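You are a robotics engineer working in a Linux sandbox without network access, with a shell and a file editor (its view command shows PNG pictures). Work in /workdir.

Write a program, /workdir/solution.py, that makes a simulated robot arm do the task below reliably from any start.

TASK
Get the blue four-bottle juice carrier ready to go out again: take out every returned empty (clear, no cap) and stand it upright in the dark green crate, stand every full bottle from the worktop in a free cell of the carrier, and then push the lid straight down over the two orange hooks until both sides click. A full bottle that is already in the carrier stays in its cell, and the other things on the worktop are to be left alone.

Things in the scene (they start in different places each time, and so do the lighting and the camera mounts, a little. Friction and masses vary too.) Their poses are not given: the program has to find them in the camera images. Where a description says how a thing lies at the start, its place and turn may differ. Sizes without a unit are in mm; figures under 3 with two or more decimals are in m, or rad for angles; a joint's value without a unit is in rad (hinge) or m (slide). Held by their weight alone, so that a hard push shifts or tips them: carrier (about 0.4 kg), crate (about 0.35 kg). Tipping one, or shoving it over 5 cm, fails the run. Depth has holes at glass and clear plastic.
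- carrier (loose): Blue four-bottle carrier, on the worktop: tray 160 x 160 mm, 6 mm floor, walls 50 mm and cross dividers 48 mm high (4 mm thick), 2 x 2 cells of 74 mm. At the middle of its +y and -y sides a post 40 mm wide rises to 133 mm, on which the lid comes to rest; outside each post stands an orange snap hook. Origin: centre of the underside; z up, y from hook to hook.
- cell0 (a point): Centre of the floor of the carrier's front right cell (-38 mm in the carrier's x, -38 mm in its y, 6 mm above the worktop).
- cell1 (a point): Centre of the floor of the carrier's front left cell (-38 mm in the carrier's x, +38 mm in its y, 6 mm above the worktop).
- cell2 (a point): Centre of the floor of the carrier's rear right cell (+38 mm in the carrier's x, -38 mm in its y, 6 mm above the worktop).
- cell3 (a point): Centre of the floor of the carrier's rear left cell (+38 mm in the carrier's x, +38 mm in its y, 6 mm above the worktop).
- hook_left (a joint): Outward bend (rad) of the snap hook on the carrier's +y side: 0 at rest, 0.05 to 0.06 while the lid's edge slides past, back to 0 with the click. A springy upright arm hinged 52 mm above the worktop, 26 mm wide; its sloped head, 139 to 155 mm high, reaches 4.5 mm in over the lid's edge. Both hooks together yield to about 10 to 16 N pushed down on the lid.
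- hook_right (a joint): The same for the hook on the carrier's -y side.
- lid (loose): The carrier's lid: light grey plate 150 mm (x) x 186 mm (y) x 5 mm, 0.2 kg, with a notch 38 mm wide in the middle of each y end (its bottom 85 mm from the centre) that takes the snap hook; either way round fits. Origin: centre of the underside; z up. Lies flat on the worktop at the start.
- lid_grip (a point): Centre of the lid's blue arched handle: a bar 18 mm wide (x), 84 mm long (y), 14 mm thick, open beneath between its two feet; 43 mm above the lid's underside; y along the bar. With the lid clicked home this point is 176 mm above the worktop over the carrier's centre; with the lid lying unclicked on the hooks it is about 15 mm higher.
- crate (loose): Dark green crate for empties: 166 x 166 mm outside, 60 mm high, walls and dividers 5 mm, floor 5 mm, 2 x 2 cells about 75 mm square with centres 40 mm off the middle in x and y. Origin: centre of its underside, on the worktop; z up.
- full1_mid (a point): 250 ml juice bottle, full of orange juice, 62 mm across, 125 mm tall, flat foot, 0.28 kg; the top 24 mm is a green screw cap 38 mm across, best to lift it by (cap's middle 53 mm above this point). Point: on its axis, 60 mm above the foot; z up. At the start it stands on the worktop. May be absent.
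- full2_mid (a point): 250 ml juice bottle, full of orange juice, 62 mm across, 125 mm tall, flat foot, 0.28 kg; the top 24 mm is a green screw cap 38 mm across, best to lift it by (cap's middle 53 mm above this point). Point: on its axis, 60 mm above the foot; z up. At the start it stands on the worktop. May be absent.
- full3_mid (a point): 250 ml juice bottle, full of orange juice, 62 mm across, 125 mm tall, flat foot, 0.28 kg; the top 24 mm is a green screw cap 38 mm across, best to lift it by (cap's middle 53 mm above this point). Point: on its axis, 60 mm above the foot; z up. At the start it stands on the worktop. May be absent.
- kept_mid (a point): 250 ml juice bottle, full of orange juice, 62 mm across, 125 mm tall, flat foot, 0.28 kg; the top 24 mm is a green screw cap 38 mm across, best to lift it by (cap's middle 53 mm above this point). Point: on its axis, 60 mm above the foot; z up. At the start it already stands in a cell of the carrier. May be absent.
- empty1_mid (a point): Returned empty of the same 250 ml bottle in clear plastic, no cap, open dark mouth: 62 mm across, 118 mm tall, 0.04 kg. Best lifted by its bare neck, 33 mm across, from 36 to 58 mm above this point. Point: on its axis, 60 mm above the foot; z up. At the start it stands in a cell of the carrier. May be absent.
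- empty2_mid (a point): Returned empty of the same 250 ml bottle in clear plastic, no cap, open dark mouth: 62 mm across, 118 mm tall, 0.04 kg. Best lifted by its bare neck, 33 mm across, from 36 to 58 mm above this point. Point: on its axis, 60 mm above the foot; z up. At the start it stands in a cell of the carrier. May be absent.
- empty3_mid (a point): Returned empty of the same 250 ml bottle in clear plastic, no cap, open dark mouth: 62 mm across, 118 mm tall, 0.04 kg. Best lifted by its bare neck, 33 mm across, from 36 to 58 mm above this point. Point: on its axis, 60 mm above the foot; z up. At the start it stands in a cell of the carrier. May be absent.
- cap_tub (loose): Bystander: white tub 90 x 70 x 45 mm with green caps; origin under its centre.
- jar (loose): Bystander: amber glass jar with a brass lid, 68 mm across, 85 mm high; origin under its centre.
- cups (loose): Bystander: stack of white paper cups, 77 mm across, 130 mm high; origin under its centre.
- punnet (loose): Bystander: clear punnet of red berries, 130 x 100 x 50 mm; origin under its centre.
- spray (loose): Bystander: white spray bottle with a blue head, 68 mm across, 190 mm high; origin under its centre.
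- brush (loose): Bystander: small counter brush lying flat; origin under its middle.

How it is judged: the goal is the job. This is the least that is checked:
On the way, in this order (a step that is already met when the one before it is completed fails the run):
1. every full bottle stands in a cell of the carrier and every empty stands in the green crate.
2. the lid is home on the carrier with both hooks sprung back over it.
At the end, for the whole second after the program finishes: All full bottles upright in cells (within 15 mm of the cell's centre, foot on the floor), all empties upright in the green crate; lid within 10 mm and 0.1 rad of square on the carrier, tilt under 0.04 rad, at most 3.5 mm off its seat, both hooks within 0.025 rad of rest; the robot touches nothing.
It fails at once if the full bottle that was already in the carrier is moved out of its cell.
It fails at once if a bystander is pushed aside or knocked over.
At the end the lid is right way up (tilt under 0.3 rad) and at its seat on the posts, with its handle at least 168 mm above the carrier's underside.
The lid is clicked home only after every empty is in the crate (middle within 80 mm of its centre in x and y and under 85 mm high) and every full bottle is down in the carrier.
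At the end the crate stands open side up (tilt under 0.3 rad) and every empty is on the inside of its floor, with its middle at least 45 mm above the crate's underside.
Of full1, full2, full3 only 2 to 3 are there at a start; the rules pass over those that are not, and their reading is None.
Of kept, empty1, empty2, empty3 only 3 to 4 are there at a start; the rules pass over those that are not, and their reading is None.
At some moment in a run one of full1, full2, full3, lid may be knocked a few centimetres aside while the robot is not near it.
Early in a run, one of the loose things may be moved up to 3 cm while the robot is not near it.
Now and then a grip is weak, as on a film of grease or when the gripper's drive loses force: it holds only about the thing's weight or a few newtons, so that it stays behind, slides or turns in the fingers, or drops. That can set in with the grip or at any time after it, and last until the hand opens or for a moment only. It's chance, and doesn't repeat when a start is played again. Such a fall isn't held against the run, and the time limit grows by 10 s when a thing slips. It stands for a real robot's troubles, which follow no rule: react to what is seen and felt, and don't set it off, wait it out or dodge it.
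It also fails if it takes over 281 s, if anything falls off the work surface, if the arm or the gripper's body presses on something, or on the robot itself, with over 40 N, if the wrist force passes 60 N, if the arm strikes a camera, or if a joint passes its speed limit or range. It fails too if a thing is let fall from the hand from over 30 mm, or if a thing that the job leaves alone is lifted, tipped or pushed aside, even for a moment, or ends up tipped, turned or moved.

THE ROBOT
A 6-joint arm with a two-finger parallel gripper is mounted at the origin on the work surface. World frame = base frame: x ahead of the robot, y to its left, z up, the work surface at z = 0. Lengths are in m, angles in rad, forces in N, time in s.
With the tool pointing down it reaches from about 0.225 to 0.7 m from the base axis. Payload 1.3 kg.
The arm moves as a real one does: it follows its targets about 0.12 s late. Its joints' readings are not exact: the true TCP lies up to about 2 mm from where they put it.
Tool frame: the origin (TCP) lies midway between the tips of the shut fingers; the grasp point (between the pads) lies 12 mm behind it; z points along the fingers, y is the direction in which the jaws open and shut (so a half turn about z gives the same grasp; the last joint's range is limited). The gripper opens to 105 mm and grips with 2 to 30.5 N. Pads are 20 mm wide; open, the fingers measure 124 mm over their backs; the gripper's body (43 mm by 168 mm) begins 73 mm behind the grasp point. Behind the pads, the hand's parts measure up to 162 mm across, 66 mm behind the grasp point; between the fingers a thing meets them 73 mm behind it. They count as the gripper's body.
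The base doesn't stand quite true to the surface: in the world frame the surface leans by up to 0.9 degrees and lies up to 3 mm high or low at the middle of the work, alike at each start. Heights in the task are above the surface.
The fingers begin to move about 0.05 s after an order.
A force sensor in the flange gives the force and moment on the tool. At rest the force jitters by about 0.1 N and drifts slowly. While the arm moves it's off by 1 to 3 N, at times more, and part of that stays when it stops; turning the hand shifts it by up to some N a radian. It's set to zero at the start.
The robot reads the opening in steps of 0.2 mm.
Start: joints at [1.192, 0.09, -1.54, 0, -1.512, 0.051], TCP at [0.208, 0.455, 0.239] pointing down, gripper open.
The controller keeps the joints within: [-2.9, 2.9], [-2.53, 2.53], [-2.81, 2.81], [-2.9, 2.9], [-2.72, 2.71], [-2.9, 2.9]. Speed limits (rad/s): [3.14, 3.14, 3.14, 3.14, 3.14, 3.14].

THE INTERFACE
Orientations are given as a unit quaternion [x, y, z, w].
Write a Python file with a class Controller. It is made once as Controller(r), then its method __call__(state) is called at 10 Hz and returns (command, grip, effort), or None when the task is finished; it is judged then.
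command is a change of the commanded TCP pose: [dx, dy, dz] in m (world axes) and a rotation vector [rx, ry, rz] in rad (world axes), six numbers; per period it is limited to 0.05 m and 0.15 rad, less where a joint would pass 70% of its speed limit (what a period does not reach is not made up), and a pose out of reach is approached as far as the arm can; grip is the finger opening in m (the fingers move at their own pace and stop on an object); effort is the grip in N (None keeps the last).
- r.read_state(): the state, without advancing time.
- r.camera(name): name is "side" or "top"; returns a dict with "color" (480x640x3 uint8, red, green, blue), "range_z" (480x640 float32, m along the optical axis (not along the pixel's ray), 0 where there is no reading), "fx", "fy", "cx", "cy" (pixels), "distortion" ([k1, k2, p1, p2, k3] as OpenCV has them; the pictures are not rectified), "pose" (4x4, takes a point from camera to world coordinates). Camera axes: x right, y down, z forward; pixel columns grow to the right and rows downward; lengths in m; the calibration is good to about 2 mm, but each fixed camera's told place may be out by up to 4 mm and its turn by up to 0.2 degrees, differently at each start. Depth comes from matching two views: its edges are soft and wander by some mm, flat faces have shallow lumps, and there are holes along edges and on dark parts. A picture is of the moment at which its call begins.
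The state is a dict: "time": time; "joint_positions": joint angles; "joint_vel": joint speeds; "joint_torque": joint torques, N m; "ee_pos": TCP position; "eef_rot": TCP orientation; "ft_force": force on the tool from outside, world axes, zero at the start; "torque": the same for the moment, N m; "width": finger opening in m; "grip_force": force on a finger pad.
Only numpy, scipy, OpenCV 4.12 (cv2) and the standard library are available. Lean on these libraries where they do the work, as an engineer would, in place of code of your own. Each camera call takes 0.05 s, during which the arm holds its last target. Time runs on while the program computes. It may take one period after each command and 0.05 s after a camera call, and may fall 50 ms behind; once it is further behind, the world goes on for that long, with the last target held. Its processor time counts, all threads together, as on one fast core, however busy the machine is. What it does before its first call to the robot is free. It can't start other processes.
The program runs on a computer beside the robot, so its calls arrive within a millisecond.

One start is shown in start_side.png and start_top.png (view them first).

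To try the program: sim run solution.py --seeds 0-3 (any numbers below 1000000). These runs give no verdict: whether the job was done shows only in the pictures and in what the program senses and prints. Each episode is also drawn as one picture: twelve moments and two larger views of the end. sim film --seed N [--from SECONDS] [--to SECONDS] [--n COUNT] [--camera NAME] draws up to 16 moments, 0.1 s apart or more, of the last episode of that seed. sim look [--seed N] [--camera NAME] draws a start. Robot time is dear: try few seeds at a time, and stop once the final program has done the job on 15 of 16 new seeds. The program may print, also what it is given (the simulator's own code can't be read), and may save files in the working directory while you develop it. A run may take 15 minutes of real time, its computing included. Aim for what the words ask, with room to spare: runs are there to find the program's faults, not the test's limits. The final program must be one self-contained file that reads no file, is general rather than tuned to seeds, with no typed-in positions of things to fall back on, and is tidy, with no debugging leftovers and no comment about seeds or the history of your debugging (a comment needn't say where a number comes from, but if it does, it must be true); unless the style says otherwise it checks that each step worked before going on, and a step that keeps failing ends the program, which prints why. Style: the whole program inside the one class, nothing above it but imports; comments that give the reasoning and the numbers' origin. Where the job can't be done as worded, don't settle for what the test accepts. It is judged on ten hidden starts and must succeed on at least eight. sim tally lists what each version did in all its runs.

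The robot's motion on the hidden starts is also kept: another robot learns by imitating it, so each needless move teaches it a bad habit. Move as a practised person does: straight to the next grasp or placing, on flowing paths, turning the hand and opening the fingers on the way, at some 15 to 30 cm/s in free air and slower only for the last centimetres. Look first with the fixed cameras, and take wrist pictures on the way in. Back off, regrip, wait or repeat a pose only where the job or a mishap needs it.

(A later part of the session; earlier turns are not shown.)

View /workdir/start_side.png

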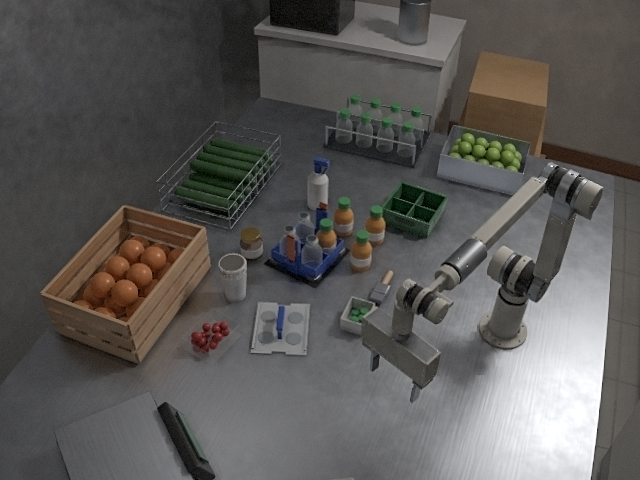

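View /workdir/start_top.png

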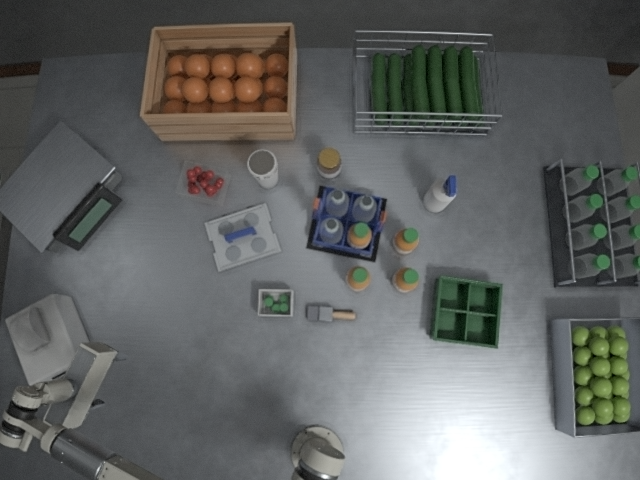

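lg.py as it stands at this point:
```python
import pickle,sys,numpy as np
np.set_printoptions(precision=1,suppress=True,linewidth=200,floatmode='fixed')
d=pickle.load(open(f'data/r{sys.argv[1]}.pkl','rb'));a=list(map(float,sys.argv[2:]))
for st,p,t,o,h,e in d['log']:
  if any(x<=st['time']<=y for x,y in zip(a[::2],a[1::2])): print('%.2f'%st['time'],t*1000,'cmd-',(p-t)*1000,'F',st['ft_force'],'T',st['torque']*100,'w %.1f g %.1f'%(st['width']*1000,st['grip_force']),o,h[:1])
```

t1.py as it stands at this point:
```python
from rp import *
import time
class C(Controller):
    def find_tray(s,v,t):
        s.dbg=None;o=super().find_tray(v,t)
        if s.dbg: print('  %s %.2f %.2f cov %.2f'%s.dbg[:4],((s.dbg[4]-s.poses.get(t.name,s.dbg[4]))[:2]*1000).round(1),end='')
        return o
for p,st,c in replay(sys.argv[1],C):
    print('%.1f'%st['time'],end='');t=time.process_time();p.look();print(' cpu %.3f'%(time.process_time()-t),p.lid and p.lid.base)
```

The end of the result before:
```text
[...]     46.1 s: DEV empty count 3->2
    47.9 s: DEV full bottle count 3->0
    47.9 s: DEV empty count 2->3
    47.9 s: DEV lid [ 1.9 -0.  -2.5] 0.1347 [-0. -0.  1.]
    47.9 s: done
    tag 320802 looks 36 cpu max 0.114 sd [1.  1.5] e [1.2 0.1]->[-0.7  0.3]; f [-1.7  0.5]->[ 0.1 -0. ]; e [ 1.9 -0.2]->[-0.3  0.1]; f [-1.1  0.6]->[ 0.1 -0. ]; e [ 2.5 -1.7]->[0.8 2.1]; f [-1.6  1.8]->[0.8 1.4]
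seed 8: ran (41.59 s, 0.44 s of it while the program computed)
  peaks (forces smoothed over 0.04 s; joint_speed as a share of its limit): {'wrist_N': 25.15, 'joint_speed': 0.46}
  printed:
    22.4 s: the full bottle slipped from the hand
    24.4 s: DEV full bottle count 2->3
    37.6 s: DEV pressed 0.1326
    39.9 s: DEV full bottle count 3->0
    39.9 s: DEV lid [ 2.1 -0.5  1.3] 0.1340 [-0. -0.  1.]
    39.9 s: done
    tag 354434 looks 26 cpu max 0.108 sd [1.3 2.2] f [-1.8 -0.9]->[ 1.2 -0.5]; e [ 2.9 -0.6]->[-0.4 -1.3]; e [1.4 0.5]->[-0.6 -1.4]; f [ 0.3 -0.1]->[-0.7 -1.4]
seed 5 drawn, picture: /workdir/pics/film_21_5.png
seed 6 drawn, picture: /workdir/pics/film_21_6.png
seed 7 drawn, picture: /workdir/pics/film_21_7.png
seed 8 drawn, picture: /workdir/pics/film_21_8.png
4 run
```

```bash
cd /workdir; python3 lg.py 360447 18.5 22.2 24.6 26.3; echo; python3 lg.py 354434 20.8 22.6; echo; python3 lg.py 320802 25.5 31.5; sim film --seed 6 --from 19 --to 23 --n 16
```

```text
18.56 [520.1  15.6 134.3] cmd- [ -0.8   0.1 -21.1] F [ 0.5  0.9 -3.1] T [-1.8  0.2 -0.8] w 37.2 g 25.0 0.0 f
18.66 [519.1  15.6 121.3] cmd- [  0.3   0.2 -10.9] F [ 0.3 -0.2 -2.9] T [-1.5  1.6 -0.8] w 37.2 g 25.0 0.0 f
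18.76 [518.7  15.5 113.7] cmd- [ 0.7  0.2 -4.8] F [ 0.1  0.3 -3.0] T [-1.6  0.9 -0.4] w 37.2 g 25.0 0.0 f
18.86 [519.2  15.5 110.7] cmd- [ 0.2  0.2 -3.3] F [-0.5 -0.1 -2.7] T [-1.2  0.5 -1.6] w 37.2 g 25.0 0.0 f
18.96 [519.6  15.5 109.9] cmd- [-0.2  0.2 -2.5] F [-2.0  0.1  0.9] T [ 1.7 35.4  0.4] w 37.2 g 25.0 0.0 f
19.06 [520.2  15.5 109.9] cmd- [-0.8  0.2  0.0] F [-2.5  0.0  3.2] T [ 4.9 55.1  2.6] w 37.2 g 25.0 0.06 
19.16 [520.6  15.6 109.6] cmd- [-1.3  0.2  0.3] F [-0.5  0.1  0.5] T [-1.1 -0.8  1.3] w 42.3 g 0.0 0.06 
19.31 [519.9  15.5 109.6] cmd- [-0.6  0.2  3.4] F [-0.0  0.5  0.3] T [-1.8 -0.0  0.2] w 58.9 g 0.0 0.06 
19.41 [519.2  15.5 109.5] cmd- [ 0.1  0.3 12.9] F [0.0 0.2 0.7] T [-1.5  0.3  0.8] w 59.8 g 0.0 0.06 
19.51 [517.0  15.3 109.7] cmd- [ 2.4  0.4 28.4] F [-0.6  0.2 -0.5] T [-1.3  1.1 -0.0] w 60.0 g 0.0 0.06 
19.61 [516.0  15.3 116.8] cmd- [ 3.4  0.4 42.0] F [ 0.1 -0.7  0.4] T [-0.7  0.8 -0.8] w 60.0 g 0.0 0.06 
19.71 [517.4  15.5 133.7] cmd- [ 1.6 -0.2 41.5] F [0.3 0.6 1.2] T [-2.0  1.0 -2.0] w 60.0 g 0.0 0.06 
19.81 [518.4  15.7 153.7] cmd- [-4.6 -5.4 31.8] F [ 1.0  0.2 -0.5] T [-0.3  0.5 -1.0] w 60.0 g 0.0 0.06 
19.91 [518.1  15.7 170.7] cmd- [-16.2 -16.8  20.0] F [ 0.7  1.0 -0.8] T [ 3.8 -2.1  0.3] w 60.0 g 0.0 0.06 
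20.01 [513.9  11.2 183.0] cmd- [-29.0 -28.8   6.7] F [0.9 0.8 1.6] T [ 3.5 -4.0  0.5] w 60.0 g 0.0 0.06 
20.11 [504.5   0.3 191.0] cmd- [-38.0 -35.6  -7.9] F [0.1 0.5 0.7] T [ 2.5 -2.6  1.0] w 60.0 g 0.0 0.06 
20.21 [488.0 -15.4 190.9] cmd- [-38.6 -36.3 -19.3] F [-0.1  0.1  1.9] T [-0.3  0.4 -0.3] w 60.0 g 0.0 0.06 
20.31 [470.1 -32.8 185.0] cmd- [-32.4 -30.2 -28.0] F [-0.3  0.8  0.1] T [-0.5 -0.6  0.6] w 60.0 g 0.0 0.06 
20.41 [453.5 -48.9 174.2] cmd- [-20.0 -18.1 -32.1] F [0.4 0.2 0.5] T [-3.0  3.6 -1.1] w 60.0 g 0.0 0.06 
20.51 [441.4 -60.4 160.4] cmd- [ -7.9  -6.7 -29.2] F [-1.2  0.8  0.7] T [-4.5  4.2 -0.3] w 60.0 g 0.0 0.06 
20.61 [435.7 -65.7 146.2] cmd- [ -2.2  -1.4 -22.7] F [-1.9 -0.2 -0.1] T [-3.4  4.4 -2.0] w 60.0 g 0.0 0.06 
20.71 [435.0 -66.8 136.7] cmd- [ -1.5  -0.3 -21.1] F [-0.6  0.2  1.1] T [-1.1 -0.2  0.2] w 60.0 g 0.0 0.06 
20.81 [434.9 -67.0 127.7] cmd- [ -1.4  -0.1 -21.1] F [-0.7  0.1  0.5] T [-0.8  0.8  0.3] w 60.0 g 0.0 0.06 
20.91 [434.6 -67.1 118.3] cmd- [ -1.1  -0.0 -14.9] F [-0.8  0.1  0.7] T [-0.3  1.1 -0.8] w 60.0 g 0.0 0.06 
21.01 [433.8 -67.1 109.2] cmd- [-0.3  0.0 -5.7] F [-1.0 -0.8  0.4] T [-2.7 -0.3  0.0] w 60.0 g 0.0 0.06 
21.11 [433.2 -67.2 104.4] cmd- [ 0.3  0.1 -1.0] F [ 0.0 -0.5  0.3] T [-1.8  0.5  0.1] w 60.0 g 0.0 0.0 
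21.21 [433.5 -67.3 103.7] cmd- [ 0.0  0.2 -0.3] F [-0.1  0.0  0.0] T [-0.7 -0.1 -0.7] w 55.0 g 0.0 0.0 
21.36 [433.7 -67.3 103.7] cmd- [-0.2  0.2 -0.2] F [ 0.6 -0.3 -0.6] T [-10.9 -20.1   0.4] w 37.2 g 25.0 0.0 
21.46 [433.7 -67.3 103.7] cmd- [0.0 0.0 3.3] F [ 0.4 -0.1 -0.4] T [-10.4 -18.0   0.3] w 37.2 g 25.0 0.0 f
21.56 [433.5 -67.3 103.6] cmd- [ 0.2 -0.1 13.3] F [-0.5 -0.1  0.5] T [2.5 7.5 0.7] w 37.6 g 11.7 0.0 f
21.66 [431.5 -67.1 104.0] cmd- [ 2.2 -0.3 29.4] F [ 0.4 -0.1 -1.1] T [ -7.0 -17.4   1.9] w 37.6 g 11.3 0.0 f
21.76 [429.8 -66.9 111.2] cmd- [ 4.0 -0.4 45.2] F [-0.4 -0.1 -0.3] T [-4.3 -4.3 -1.3] w 37.4 g 11.3 0.0 f
21.86 [430.9 -67.0 128.4] cmd- [ 2.8 -0.4 28.0] F [0.2 1.3 1.6] T [ 2.0 -2.2 -0.1] w 23.9 g 0.0 0.06 
21.96 [433.1 -67.2 148.3] cmd- [ 0.6 -0.2  8.1] F [-0.1  2.0  1.1] T [-0.3 -0.6 -0.6] w 13.5 g 0.0 0.06 
22.11 [433.0 -67.2 154.6] cmd- [ 0.7 -0.2  1.8] F [-0.7  0.5 -0.4] T [ 0.1  1.8 -1.2] w 44.3 g 0.0 0.06 
24.61 [429.6 -48.2 181.5] cmd- [  0.1 -18.1 -39.8] F [0.2 1.8 1.6] T [-1.9 -0.6  1.6] w 60.0 g 0.0 0.06 
24.71 [429.6 -60.9 162.4] cmd- [  0.1  -5.5 -31.4] F [-1.7 -0.2  0.6] T [-6.7  1.4 -1.5] w 60.0 g 0.0 0.06 
24.81 [429.4 -66.3 145.9] cmd- [  0.4  -0.1 -22.4] F [-2.0 -0.5  0.7] T [-4.7  0.4 -0.8] w 60.0 g 0.0 0.06 
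24.91 [429.4 -67.0 134.0] cmd- [  0.4   0.6 -18.5] F [1.1 0.4 0.0] T [-0.5  0.2  1.2] w 60.0 g 0.0 0.06 
25.01 [429.7 -67.0 125.2] cmd- [  0.1   0.6 -18.7] F [-0.9  0.0  0.0] T [-1.1 -0.1 -1.2] w 60.0 g 0.0 0.06 
25.11 [429.9 -67.0 116.9] cmd- [ -0.1   0.6 -13.4] F [0.4 1.6 1.0] T [-2.0 -0.6 -0.2] w 60.0 g 0.0 0.06 
25.21 [429.4 -66.9 108.3] cmd- [ 0.4  0.5 -4.9] F [0.3 0.9 0.6] T [-1.1  0.2 -0.6] w 60.0 g 0.0 0.06 
25.31 [429.0 -66.9 103.9] cmd- [ 0.7  0.5 -0.5] F [0.0 0.2 0.8] T [-2.0 -0.1  0.1] w 60.0 g 0.0 0.0 
25.41 [429.3 -66.9 103.3] cmd- [0.4 0.5 0.1] F [-0.0  0.4  0.5] T [-1.6 -1.4  0.9] w 55.0 g 0.0 0.0 
25.56 [429.5 -66.9 103.3] cmd- [0.3 0.5 0.2] F [ 0.4 -0.0 -0.3] T [ -7.7 -12.7   1.0] w 37.2 g 25.0 0.0 
25.66 [429.5 -66.8 103.3] cmd- [0.0 0.0 3.4] F [ 0.3 -0.1 -0.5] T [-13.8 -17.8   0.3] w 37.2 g 25.0 0.0 f
25.76 [429.5 -66.6 103.3] cmd- [ 0.1 -0.2 13.4] F [-0.3  0.1  0.6] T [-5.2  3.4  1.0] w 37.4 g 16.4 0.0 f
25.86 [427.2 -66.2 103.5] cmd- [ 2.4 -0.6 29.9] F [ 0.8  0.3 -2.3] T [ -6.4 -11.5   0.9] w 37.4 g 16.1 0.0 f
25.96 [425.8 -66.0 111.1] cmd- [ 3.8 -0.8 45.3] F [ 0.3 -0.3 -1.8] T [-0.9 -0.7 -1.4] w 37.2 g 16.1 0.0 f
26.06 [426.9 -66.0 128.5] cmd- [ 2.6 -0.8 27.9] F [-0.3  0.6  0.4] T [ 1.1 -0.9 -0.1] w 23.4 g 0.0 0.06 
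26.16 [429.3 -66.1 148.7] cmd- [ 0.2 -0.7  7.7] F [ 0.2 -0.9  1.0] T [ 1.1 -2.0 -0.1] w 13.1 g 0.0 0.06 

20.81 [ 632.0 -135.7  179.8] cmd- [ 16.9 -41.3 -25.9] F [-0.4  0.7 -0.2] T [-1.5  0.4 -0.6] w 60.0 g 0.0 0.06 
20.91 [ 641.5 -158.1  170.9] cmd- [  9.7 -24.1 -30.0] F [ 0.9 -0.4  1.0] T [-3.7 -1.0  1.2] w 60.0 g 0.0 0.06 
21.01 [ 647.6 -173.9  159.3] cmd- [  3.6  -8.3 -28.4] F [-0.5 -1.2  1.6] T [-5.8 -1.8 -0.7] w 60.0 g 0.0 0.06 
21.11 [ 650.7 -180.8  146.1] cmd- [  0.5  -1.4 -23.1] F [-1.0  0.3 -1.3] T [-2.0  3.2 -2.0] w 60.0 g 0.0 0.06 
21.21 [ 652.5 -182.1  136.4] cmd- [ -1.4  -0.2 -21.5] F [ 1.6 -0.6  0.3] T [-1.4 -0.7 -0.2] w 60.0 g 0.0 0.06 
21.31 [ 652.3 -182.1  126.8] cmd- [ -1.1  -0.1 -21.3] F [-0.3  0.8  0.6] T [-0.7  0.7 -1.5] w 60.0 g 0.0 0.06 
21.41 [ 651.9 -182.1  117.4] cmd- [ -0.7  -0.1 -15.3] F [ 0.3  0.2 -0.1] T [-1.2 -0.3 -0.7] w 60.0 g 0.0 0.06 
21.51 [ 651.3 -182.0  108.0] cmd- [-0.1 -0.2 -5.9] F [-0.6 -0.9 -0.7] T [-0.3 -0.2  1.1] w 60.0 g 0.0 0.06 
21.61 [ 650.9 -181.9  102.9] cmd- [ 0.3 -0.3 -0.8] F [-0.6 -0.1 -0.7] T [-1.1  0.9  0.6] w 60.0 g 0.0 0.0 
21.71 [ 651.1 -182.0  102.3] cmd- [ 0.0 -0.2 -0.2] F [-0.6  0.1  0.1] T [-1.4  0.1 -0.8] w 55.0 g 0.0 0.0 
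21.86 [ 651.3 -182.1  102.3] cmd- [-0.2 -0.2 -0.2] F [-0.2  0.0  0.4] T [ 0.3  5.2 -0.2] w 37.2 g 25.0 0.0 
21.96 [ 651.3 -182.1  102.3] cmd- [0.0 0.0 3.4] F [-0.0  0.2  0.5] T [ 0.8  4.6 -0.6] w 37.2 g 25.0 0.0 f
22.06 [ 651.4 -182.1  102.2] cmd- [-0.0 -0.0 13.3] F [ 0.3  0.0 -0.1] T [-6.5 -9.5 -0.2] w 37.8 g 5.7 0.0 f
22.16 [ 649.7 -181.6  102.6] cmd- [ 1.6 -0.4 29.5] F [ 1.2 -0.4 -1.3] T [ -4.5 -15.5  -0.6] w 37.8 g 5.2 0.0 f
22.26 [ 648.4 -181.5  108.5] cmd- [ 3.0 -0.6 46.8] F [ 0.1  0.5 -2.2] T [ -4.7 -10.7  -1.1] w 37.6 g 5.2 0.0 f
22.36 [ 649.0 -181.7  125.7] cmd- [ 2.3 -0.3 29.7] F [ 0.6 -0.3 -1.0] T [-0.8 -1.5 -0.2] w 26.4 g 0.0 0.06 
22.46 [ 651.1 -182.2  146.8] cmd- [0.2 0.2 8.5] F [0.8 0.4 0.6] T [-0.4 -2.6 -0.3] w 14.4 g 0.0 0.06 

25.55 [506.9  66.2 110.1] cmd- [-0.0 -0.1 13.9] F [-0.2 -0.6  0.4] T [-0.5  1.4 -1.0] w 59.8 g 0.0 0.06 
25.65 [504.5  65.8 110.3] cmd- [ 2.4  0.3 30.7] F [-0.3 -0.9 -0.5] T [-2.9  1.2 -0.6] w 60.0 g 0.0 0.06 
25.75 [503.4  65.7 118.2] cmd- [ 3.5  0.4 42.9] F [-0.6 -0.1 -1.2] T [-2.3  1.2 -0.2] w 60.0 g 0.0 0.06 
25.85 [504.9  66.1 136.0] cmd- [ 2.2  0.7 39.0] F [-0.4  0.5 -0.7] T [-3.0 -1.2  0.7] w 60.0 g 0.0 0.06 
25.95 [506.0  66.5 155.6] cmd- [ 2.4  9.1 26.1] F [-0.9  0.1 -0.4] T [-1.6 -0.8  0.3] w 60.0 g 0.0 0.06 
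26.05 [506.9  67.9 170.5] cmd- [ 4.1 25.0 11.1] F [0.2 0.2 0.4] T [-4.5  0.0  1.0] w 60.0 g 0.0 0.06 
26.15 [508.5  75.9 178.8] cmd- [ 6.0 39.5 -4.5] F [ 0.3 -1.7  0.1] T [-6.0  0.3  1.3] w 60.0 g 0.0 0.06 
26.25 [511.0  92.2 182.6] cmd- [  6.2  40.3 -20.2] F [-0.7 -1.8 -0.0] T [-5.0  2.2  0.3] w 60.0 g 0.0 0.06 
26.35 [514.4 113.2 177.0] cmd- [  3.7  25.6 -27.8] F [-0.1  0.0  2.2] T [-2.1  0.3  0.2] w 60.0 g 0.0 0.06 
26.45 [517.8 130.5 166.4] cmd- [  0.3   8.3 -31.1] F [-0.2  0.6 -0.2] T [ 2.0 -0.5  1.9] w 60.0 g 0.0 0.06 
26.55 [519.7 138.8 154.1] cmd- [ -1.6  -0.0 -27.5] F [ 0.9 -0.3 -0.2] T [-0.8  0.9 -0.4] w 60.0 g 0.0 0.06 
26.65 [519.5 140.2 140.4] cmd- [ -1.4  -1.4 -21.6] F [ 0.3 -0.6  2.0] T [-3.0  1.1  0.6] w 60.0 g 0.0 0.06 
26.75 [518.7 140.0 129.1] cmd- [ -0.6  -1.2 -19.2] F [-0.3 -0.2  0.6] T [-2.4  2.1  0.5] w 60.0 g 0.0 0.06 
26.85 [518.6 139.9 120.2] cmd- [ -0.4  -1.0 -13.8] F [-0.6  0.8  1.0] T [-3.2  1.4  0.8] w 60.0 g 0.0 0.06 
26.95 [518.1 139.7 111.7] cmd- [ 0.1 -0.8 -5.3] F [-0.2 -1.0 -0.9] T [-2.8  3.7  0.6] w 60.0 g 0.0 0.06 
27.05 [517.6 139.5 107.0] cmd- [ 0.5 -0.7 -0.6] F [ 0.2 -0.5 -0.2] T [-2.8  2.9  0.3] w 60.0 g 0.0 0.0 
27.15 [517.9 139.5 106.4] cmd- [ 0.3 -0.7  0.1] F [ 0.0 -0.6  0.5] T [-3.2  2.8  1.5] w 55.0 g 0.0 0.0 
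27.30 [518.0 139.6 106.3] cmd- [ 0.1 -0.8  0.1] F [ 0.1 -0.7 -0.2] T [-6.1  2.6  0.5] w 32.5 g 25.0 0.0 
27.40 [518.0 139.6 106.3] cmd- [0.0 0.0 3.4] F [ 0.1 -0.3  0.2] T [-4.0  0.5  0.1] w 32.5 g 25.0 0.0 e
27.50 [518.0 139.6 106.3] cmd- [-0.0  0.0 13.5] F [-0.3 -0.0  0.1] T [-2.1  3.5  0.0] w 32.5 g 25.0 0.0 e
27.60 [515.9 138.7 106.3] cmd- [ 2.2  0.9 30.2] F [-0.1 -0.5 -0.8] T [-4.5  0.1 -0.3] w 32.5 g 25.0 0.0 e
27.70 [514.4 138.2 113.3] cmd- [ 3.7  1.4 46.7] F [ 0.2 -0.6 -1.4] T [-5.4  1.9  0.3] w 32.5 g 25.0 0.0 e
27.80 [515.6 138.8 131.3] cmd- [ 2.4  0.8 56.1] F [-0.5 -0.2  0.5] T [-6.1  1.8  0.1] w 32.5 g 25.0 0.0 e
27.90 [516.3 139.0 154.4] cmd- [ 1.7  0.6 60.3] F [-0.3 -1.1 -0.9] T [-5.1  2.3  0.8] w 32.5 g 25.0 0.0 e
28.00 [516.8 139.2 181.1] cmd- [ 1.2  0.4 59.5] F [-0.0 -0.4 -1.1] T [-4.3  1.7 -0.1] w 32.5 g 25.0 0.0 e
28.10 [517.3 139.3 208.6] cmd- [ 0.7  0.3 51.5] F [-1.4 -0.0 -0.3] T [-4.5  1.0  0.4] w 32.5 g 25.0 0.0 e
28.20 [517.7 139.4 234.4] cmd- [ 0.3 -0.7 38.5] F [-0.9 -0.3 -0.7] T [-4.5  1.5  1.0] w 32.5 g 25.0 0.0 e
28.30 [518.0 139.4 254.7] cmd- [  0.3 -10.5  25.6] F [1.7 2.0 0.7] T [-3.2  0.9  0.6] w 32.5 g 25.0 0.0 e
28.40 [518.0 137.5 268.4] cmd- [  0.7 -27.0  17.3] F [-1.0  0.6  0.3] T [0.8 1.6 0.3] w 32.5 g 25.0 0.0 e
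28.50 [518.1 128.2 277.1] cmd- [  1.2 -43.1  12.7] F [-0.5  0.7  0.1] T [ 2.6  3.9 -0.2] w 32.5 g 25.0 0.0 e
28.60 [518.6 110.4 283.3] cmd- [  1.5 -52.5   9.1] F [-0.6  2.6 -2.1] T [ 0.5  3.1 -0.3] w 32.5 g 25.0 0.0 e
28.70 [519.9  86.1 288.5] cmd- [  0.9 -55.6   5.4] F [-0.5 -1.2 -2.8] T [-2.5  2.3 -0.0] w 32.5 g 25.0 0.0 e
28.80 [521.1  59.1 292.5] cmd- [  0.3 -55.9   2.2] F [ 1.4  0.6 -0.5] T [-4.1  3.4  2.6] w 32.5 g 25.0 0.0 e
28.90 [521.8  31.7 294.4] cmd- [  0.4 -55.9   0.7] F [ 0.1 -0.4 -0.6] T [-4.1  2.4  0.5] w 32.5 g 25.0 0.0 e
29.00 [521.6   4.2 294.6] cmd- [  1.3 -55.8   0.4] F [-0.8 -2.1 -1.1] T [-5.0  2.8  1.1] w 32.5 g 25.0 0.0 e
29.10 [521.4 -23.2 296.7] cmd- [  2.1 -55.8  -2.2] F [-0.1  0.4  1.8] T [-4.3  2.9 -1.0] w 32.5 g 25.0 0.0 e
29.20 [522.0 -50.5 297.9] cmd- [  2.2 -55.9  -4.0] F [-0.8  1.4 -0.7] T [-3.9  3.2  1.2] w 32.5 g 25.0 0.0 e
29.30 [522.6 -77.8 297.6] cmd- [  2.3 -56.0  -4.8] F [-0.3  0.2 -0.3] T [-4.6  2.3 -0.8] w 32.5 g 25.0 0.0 e
29.40 [ 523.2 -105.1  296.9] cmd- [  2.4 -56.0  -5.5] F [ 2.6 -1.8  1.4] T [-4.7  3.2  0.9] w 32.5 g 25.0 0.0 e
29.50 [ 523.9 -132.4  296.0] cmd- [  2.5 -56.1  -6.2] F [1.1 0.4 1.0] T [-3.1  2.8  0.6] w 32.5 g 25.0 0.0 e
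29.60 [ 524.6 -159.7  294.8] cmd- [  2.5 -56.1  -6.9] F [-0.9 -1.6  1.4] T [-4.9  2.6  0.9] w 32.5 g 25.0 0.0 e
29.70 [ 525.2 -187.0  293.3] cmd- [  2.5 -56.1  -7.6] F [ 0.5 -0.6  0.1] T [-4.5  2.4  0.3] w 32.5 g 25.0 0.0 e
29.85 [ 525.9 -218.9  290.6] cmd- [  2.6 -51.4  -7.4] F [-0.2 -0.5 -1.0] T [ 2.0  4.6 -0.6] w 32.5 g 25.0 0.0 e
29.95 [ 526.9 -241.5  289.0] cmd- [  2.2 -56.1  -8.6] F [ 0.3 -0.4  1.1] T [-3.0  2.8 -0.1] w 32.5 g 25.0 0.0 e
30.05 [ 527.7 -268.3  286.6] cmd- [  2.2 -56.5  -9.6] F [1.1 0.9 0.0] T [-5.2  3.7 -0.2] w 32.5 g 25.0 0.0 e
30.15 [ 528.3 -295.6  283.8] cmd- [  2.2 -56.3 -10.6] F [ 0.4 -1.7 -1.3] T [-5.2  4.0 -0.3] w 32.5 g 25.0 0.0 e
30.30 [ 528.7 -327.7  279.4] cmd- [  2.5 -51.2 -10.5] F [ 0.4 -1.1  1.1] T [1.8 5.8 1.0] w 32.5 g 25.0 0.0 e
30.40 [ 529.8 -350.2  277.2] cmd- [  2.1 -55.6 -13.9] F [-0.7 -0.3 -0.0] T [-2.5  3.1  0.2] w 32.5 g 25.0 0.0 e
30.50 [ 530.6 -376.9  273.2] cmd- [  1.9 -53.9 -16.5] F [ 1.1 -1.6  0.5] T [-5.2  4.5 -0.7] w 32.5 g 25.0 0.0 e
30.60 [ 531.2 -403.7  267.8] cmd- [  1.8 -45.3 -18.6] F [ 1.6 -1.1 -0.6] T [-5.4  3.4 -0.9] w 32.5 g 25.0 0.0 e
30.70 [ 531.7 -428.5  261.1] cmd- [  1.5 -29.9 -20.4] F [ 0.6 -1.9 -0.6] T [-8.9  4.4 -0.1] w 32.5 g 25.0 0.0 e
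30.80 [ 532.0 -447.4  253.0] cmd- [  1.3 -11.8 -25.8] F [ 0.3 -2.9 -0.2] T [-11.2   2.5  -0.6] w 32.5 g 25.0 0.0 e
30.90 [ 531.9 -457.7  243.4] cmd- [  1.4  -1.5 -36.3] F [-0.2 -2.4 -0.5] T [-8.6  5.9 -1.3] w 32.5 g 25.0 0.0 e
31.00 [ 533.7 -461.0  231.3] cmd- [ -0.4   1.8 -45.4] F [-0.5 -2.1  0.2] T [-6.5  1.5 -1.7] w 32.5 g 25.0 0.0 e
31.10 [ 533.6 -461.1  208.6] cmd- [ -0.3   2.0 -37.2] F [ 0.8 -3.0 -1.7] T [-7.1  3.3 -1.4] w 32.5 g 25.0 0.0 e
31.20 [ 532.8 -460.7  186.8] cmd- [  0.5   1.6 -24.1] F [-0.5 -1.7 -1.1] T [-5.7  3.5 -1.5] w 32.5 g 25.0 0.0 e
31.30 [ 532.3 -460.6  171.3] cmd- [  0.9   1.4 -16.4] F [-0.4 -0.7 -0.6] T [-5.9  4.0 -0.1] w 32.5 g 25.0 0.0 e
31.40 [ 532.5 -460.8  161.9] cmd- [  0.8   1.6 -18.0] F [-0.2 -1.3  0.7] T [-5.1  4.0 -1.6] w 32.5 g 25.0 0.0 e
31.50 [ 532.8 -461.1  154.8] cmd- [  0.5   1.9 -27.4] F [ 0.1 -1.2  0.4] T [-6.1  3.0 -1.4] w 32.5 g 25.0 0.0 e
picture: /workdir/pics/part_0_6.png
```

```bash
cd /workdir; python3 lg.py 360447 16 18.6; python3 t1.py 360447 | sed -n 10,20p; python3 rp.py 360447 $(python3 t1.py 360447 | sed -n 12,17p | cut -d' ' -f1)
```

View /workdir/pics/f.png

```text
16.06 [ 563.5 -103.7  103.4] cmd- [0.0 0.0 3.5] F [0.5 0.6 0.3] T [ 8.1 -4.2  3.0] w 37.2 g 25.0 0.0 f
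16.16 [ 563.5 -103.7  103.4] cmd- [ 0.0  0.0 13.6] F [0.1 1.1 0.2] T [ 8.4 -4.8  1.9] w 37.2 g 25.0 0.0 f
16.26 [ 561.6 -103.6  103.5] cmd- [ 1.9 -0.1 30.4] F [ 1.4 -0.3 -2.4] T [ -3.6 -16.8   0.7] w 37.2 g 25.0 0.0 f
16.36 [ 558.8 -103.4  109.0] cmd- [ 4.7 -0.4 48.7] F [-0.6  0.0 -4.4] T [-0.2  5.9 -0.6] w 37.2 g 25.0 0.0 f
16.46 [ 560.3 -103.5  127.1] cmd- [ 3.2 -0.2 58.1] F [ 0.2  0.6 -3.5] T [-0.8 -1.8 -0.1] w 37.2 g 25.0 0.0 f
16.56 [ 561.3 -103.6  150.9] cmd- [ 2.2 -0.1 61.8] F [ 1.2  0.1 -2.8] T [ 1.1 -0.5 -0.1] w 37.2 g 25.0 0.0 f
16.66 [ 561.9 -103.7  177.8] cmd- [ 1.6 -0.1 62.5] F [ 0.9 -1.5 -3.2] T [ 0.4 -0.7 -0.0] w 37.2 g 25.0 0.0 f
16.76 [ 562.3 -103.7  205.7] cmd- [ 1.2 -0.0 58.8] F [ 0.1 -0.4 -4.2] T [ 0.7  0.5 -0.2] w 37.2 g 25.0 0.0 f
16.86 [ 562.7 -103.8  233.1] cmd- [ 0.3  1.4 48.7] F [ 0.5  1.7 -1.5] T [ 0.8 -0.7 -0.9] w 37.2 g 25.0 0.0 f
16.96 [ 563.1 -103.7  257.4] cmd- [-3.9 11.5 37.2] F [-0.2 -0.3 -1.1] T [-0.2 -1.8  0.2] w 37.2 g 25.0 0.0 f
17.06 [ 562.3 -102.8  275.8] cmd- [-10.5  30.7  28.1] F [-1.4 -2.0 -1.8] T [-13.3  -4.2  -0.4] w 37.2 g 25.0 0.0 f
17.16 [558.6 -94.1 289.0] cmd- [-16.2  47.4  18.4] F [ 0.1 -1.1 -3.1] T [-17.3  -4.2  -1.0] w 37.2 g 25.0 0.0 f
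17.26 [553.4 -74.9 301.8] cmd- [-20.5  54.0   3.3] F [-0.5  0.3 -1.2] T [-7.2 -4.4 -0.1] w 37.2 g 25.0 0.0 f
17.36 [544.7 -50.0 307.4] cmd- [-19.9  51.0 -10.6] F [-2.0  0.3 -1.8] T [-3.4 -3.0 -0.7] w 37.2 g 25.0 0.0 f
17.46 [535.0 -24.4 305.8] cmd- [-14.7  37.7 -21.4] F [-0.4 -0.0 -3.7] T [4.3 0.6 0.0] w 37.2 g 25.0 0.0 f
17.56 [526.9  -2.7 298.5] cmd- [ -7.5  18.5 -30.0] F [ 1.2  0.7 -3.1] T [ 9.5  5.5 -0.1] w 37.2 g 25.0 0.0 f
17.66 [521.9  10.6 286.7] cmd- [ -2.6   5.1 -40.8] F [-1.0  1.3 -3.3] T [10.8  4.4  0.9] w 37.2 g 25.0 0.0 f
17.76 [520.5  15.1 270.8] cmd- [ -1.1   0.6 -52.3] F [ 0.8  0.8 -1.3] T [ 3.7  2.5 -0.6] w 37.2 g 25.0 0.0 f
17.86 [520.4  15.7 249.6] cmd- [ -1.1   0.0 -56.9] F [ 0.8 -0.1 -2.2] T [-0.4 -0.0  0.3] w 37.2 g 25.0 0.0 f
17.96 [520.3  15.6 225.8] cmd- [ -0.9   0.1 -52.5] F [-0.1 -0.7 -1.8] T [-1.1  1.7  0.4] w 37.2 g 25.0 0.0 f
18.06 [520.0  15.5 201.3] cmd- [ -0.6   0.2 -40.5] F [ 0.3  0.7 -1.5] T [-0.9  1.9 -0.1] w 37.2 g 25.0 0.0 f
18.16 [519.6  15.4 181.0] cmd- [ -0.2   0.3 -28.3] F [ 0.1 -2.0 -3.5] T [-2.5  3.5 -2.3] w 37.2 g 25.0 0.0 f
18.26 [519.8  15.4 167.2] cmd- [ -0.4   0.3 -22.7] F [-0.1 -0.6 -3.5] T [-1.7 -0.2 -0.8] w 37.2 g 25.0 0.0 f
18.36 [520.1  15.4 157.0] cmd- [ -0.7   0.3 -25.5] F [-1.1 -0.3 -2.6] T [-0.5  1.6 -0.7] w 37.2 g 25.0 0.0 f
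18.46 [520.4  15.5 147.2] cmd- [ -1.0   0.2 -28.1] F [-0.0  0.6 -2.5] T [-2.6  0.3 -0.2] w 37.2 g 25.0 0.0 f
18.56 [520.1  15.6 134.3] cmd- [ -0.8   0.1 -21.1] F [ 0.5  0.9 -3.1] T [-1.8  0.2 -0.8] w 37.2 g 25.0 0.0 f
10.7  crate 0.41 0.42 cov 0.60 [-0.7  0.1] cpu 0.065 [ 0.424 -0.417  0.   ]
12.8  carrier 0.87 0.76 cov 0.00 [ 0.2 -0. ] cpu 0.060 [ 0.424 -0.417  0.   ]
13.8  carrier 0.88 0.76 cov 0.00 [ 0.4 -0.3]  crate 0.38 0.17 cov 0.65 [0.3 0.9] cpu 0.074 [ 0.424 -0.417  0.   ]
14.3  crate 0.75 0.59 cov 0.00 [-0.5 -0.2] cpu 0.076 [ 0.424 -0.417  0.   ]
15.8  carrier 0.67 0.66 cov 0.10 [-0.7  0.1]  crate 0.79 0.61 cov 0.00 [0.3 0.1] cpu 0.086 [ 0.424 -0.417  0.   ]
19.2  crate 0.73 0.59 cov 0.00 [ 0.3 -0.1] cpu 0.064 [ 0.424 -0.417  0.   ]
21.2  carrier 0.65 0.59 cov 0.10 [ 2.5 11.6]  crate 0.86 0.62 cov 0.00 [-0.  0.] cpu 0.089 [ 0.424 -0.417  0.   ]
22.0  carrier 0.68 0.59 cov 0.10 [0.3 0.1]  crate 0.79 0.62 cov 0.00 [-0.2  0.1] cpu 0.080 [ 0.424 -0.417  0.   ]
23.5  crate 0.62 0.59 cov 0.15 [-0.1 -0.1] cpu 0.077 [ 0.424 -0.417  0.   ]
23.9  crate 0.69 0.60 cov 0.05 [ 0.1 -0. ] cpu 0.078 [ 0.424 -0.417  0.   ]
25.4  carrier 0.69 0.60 cov 0.05 [0.2 0.1]  crate 0.80 0.63 cov 0.00 [ 0.  -0.1] cpu 0.093 [ 0.424 -0.417  0.   ]
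```

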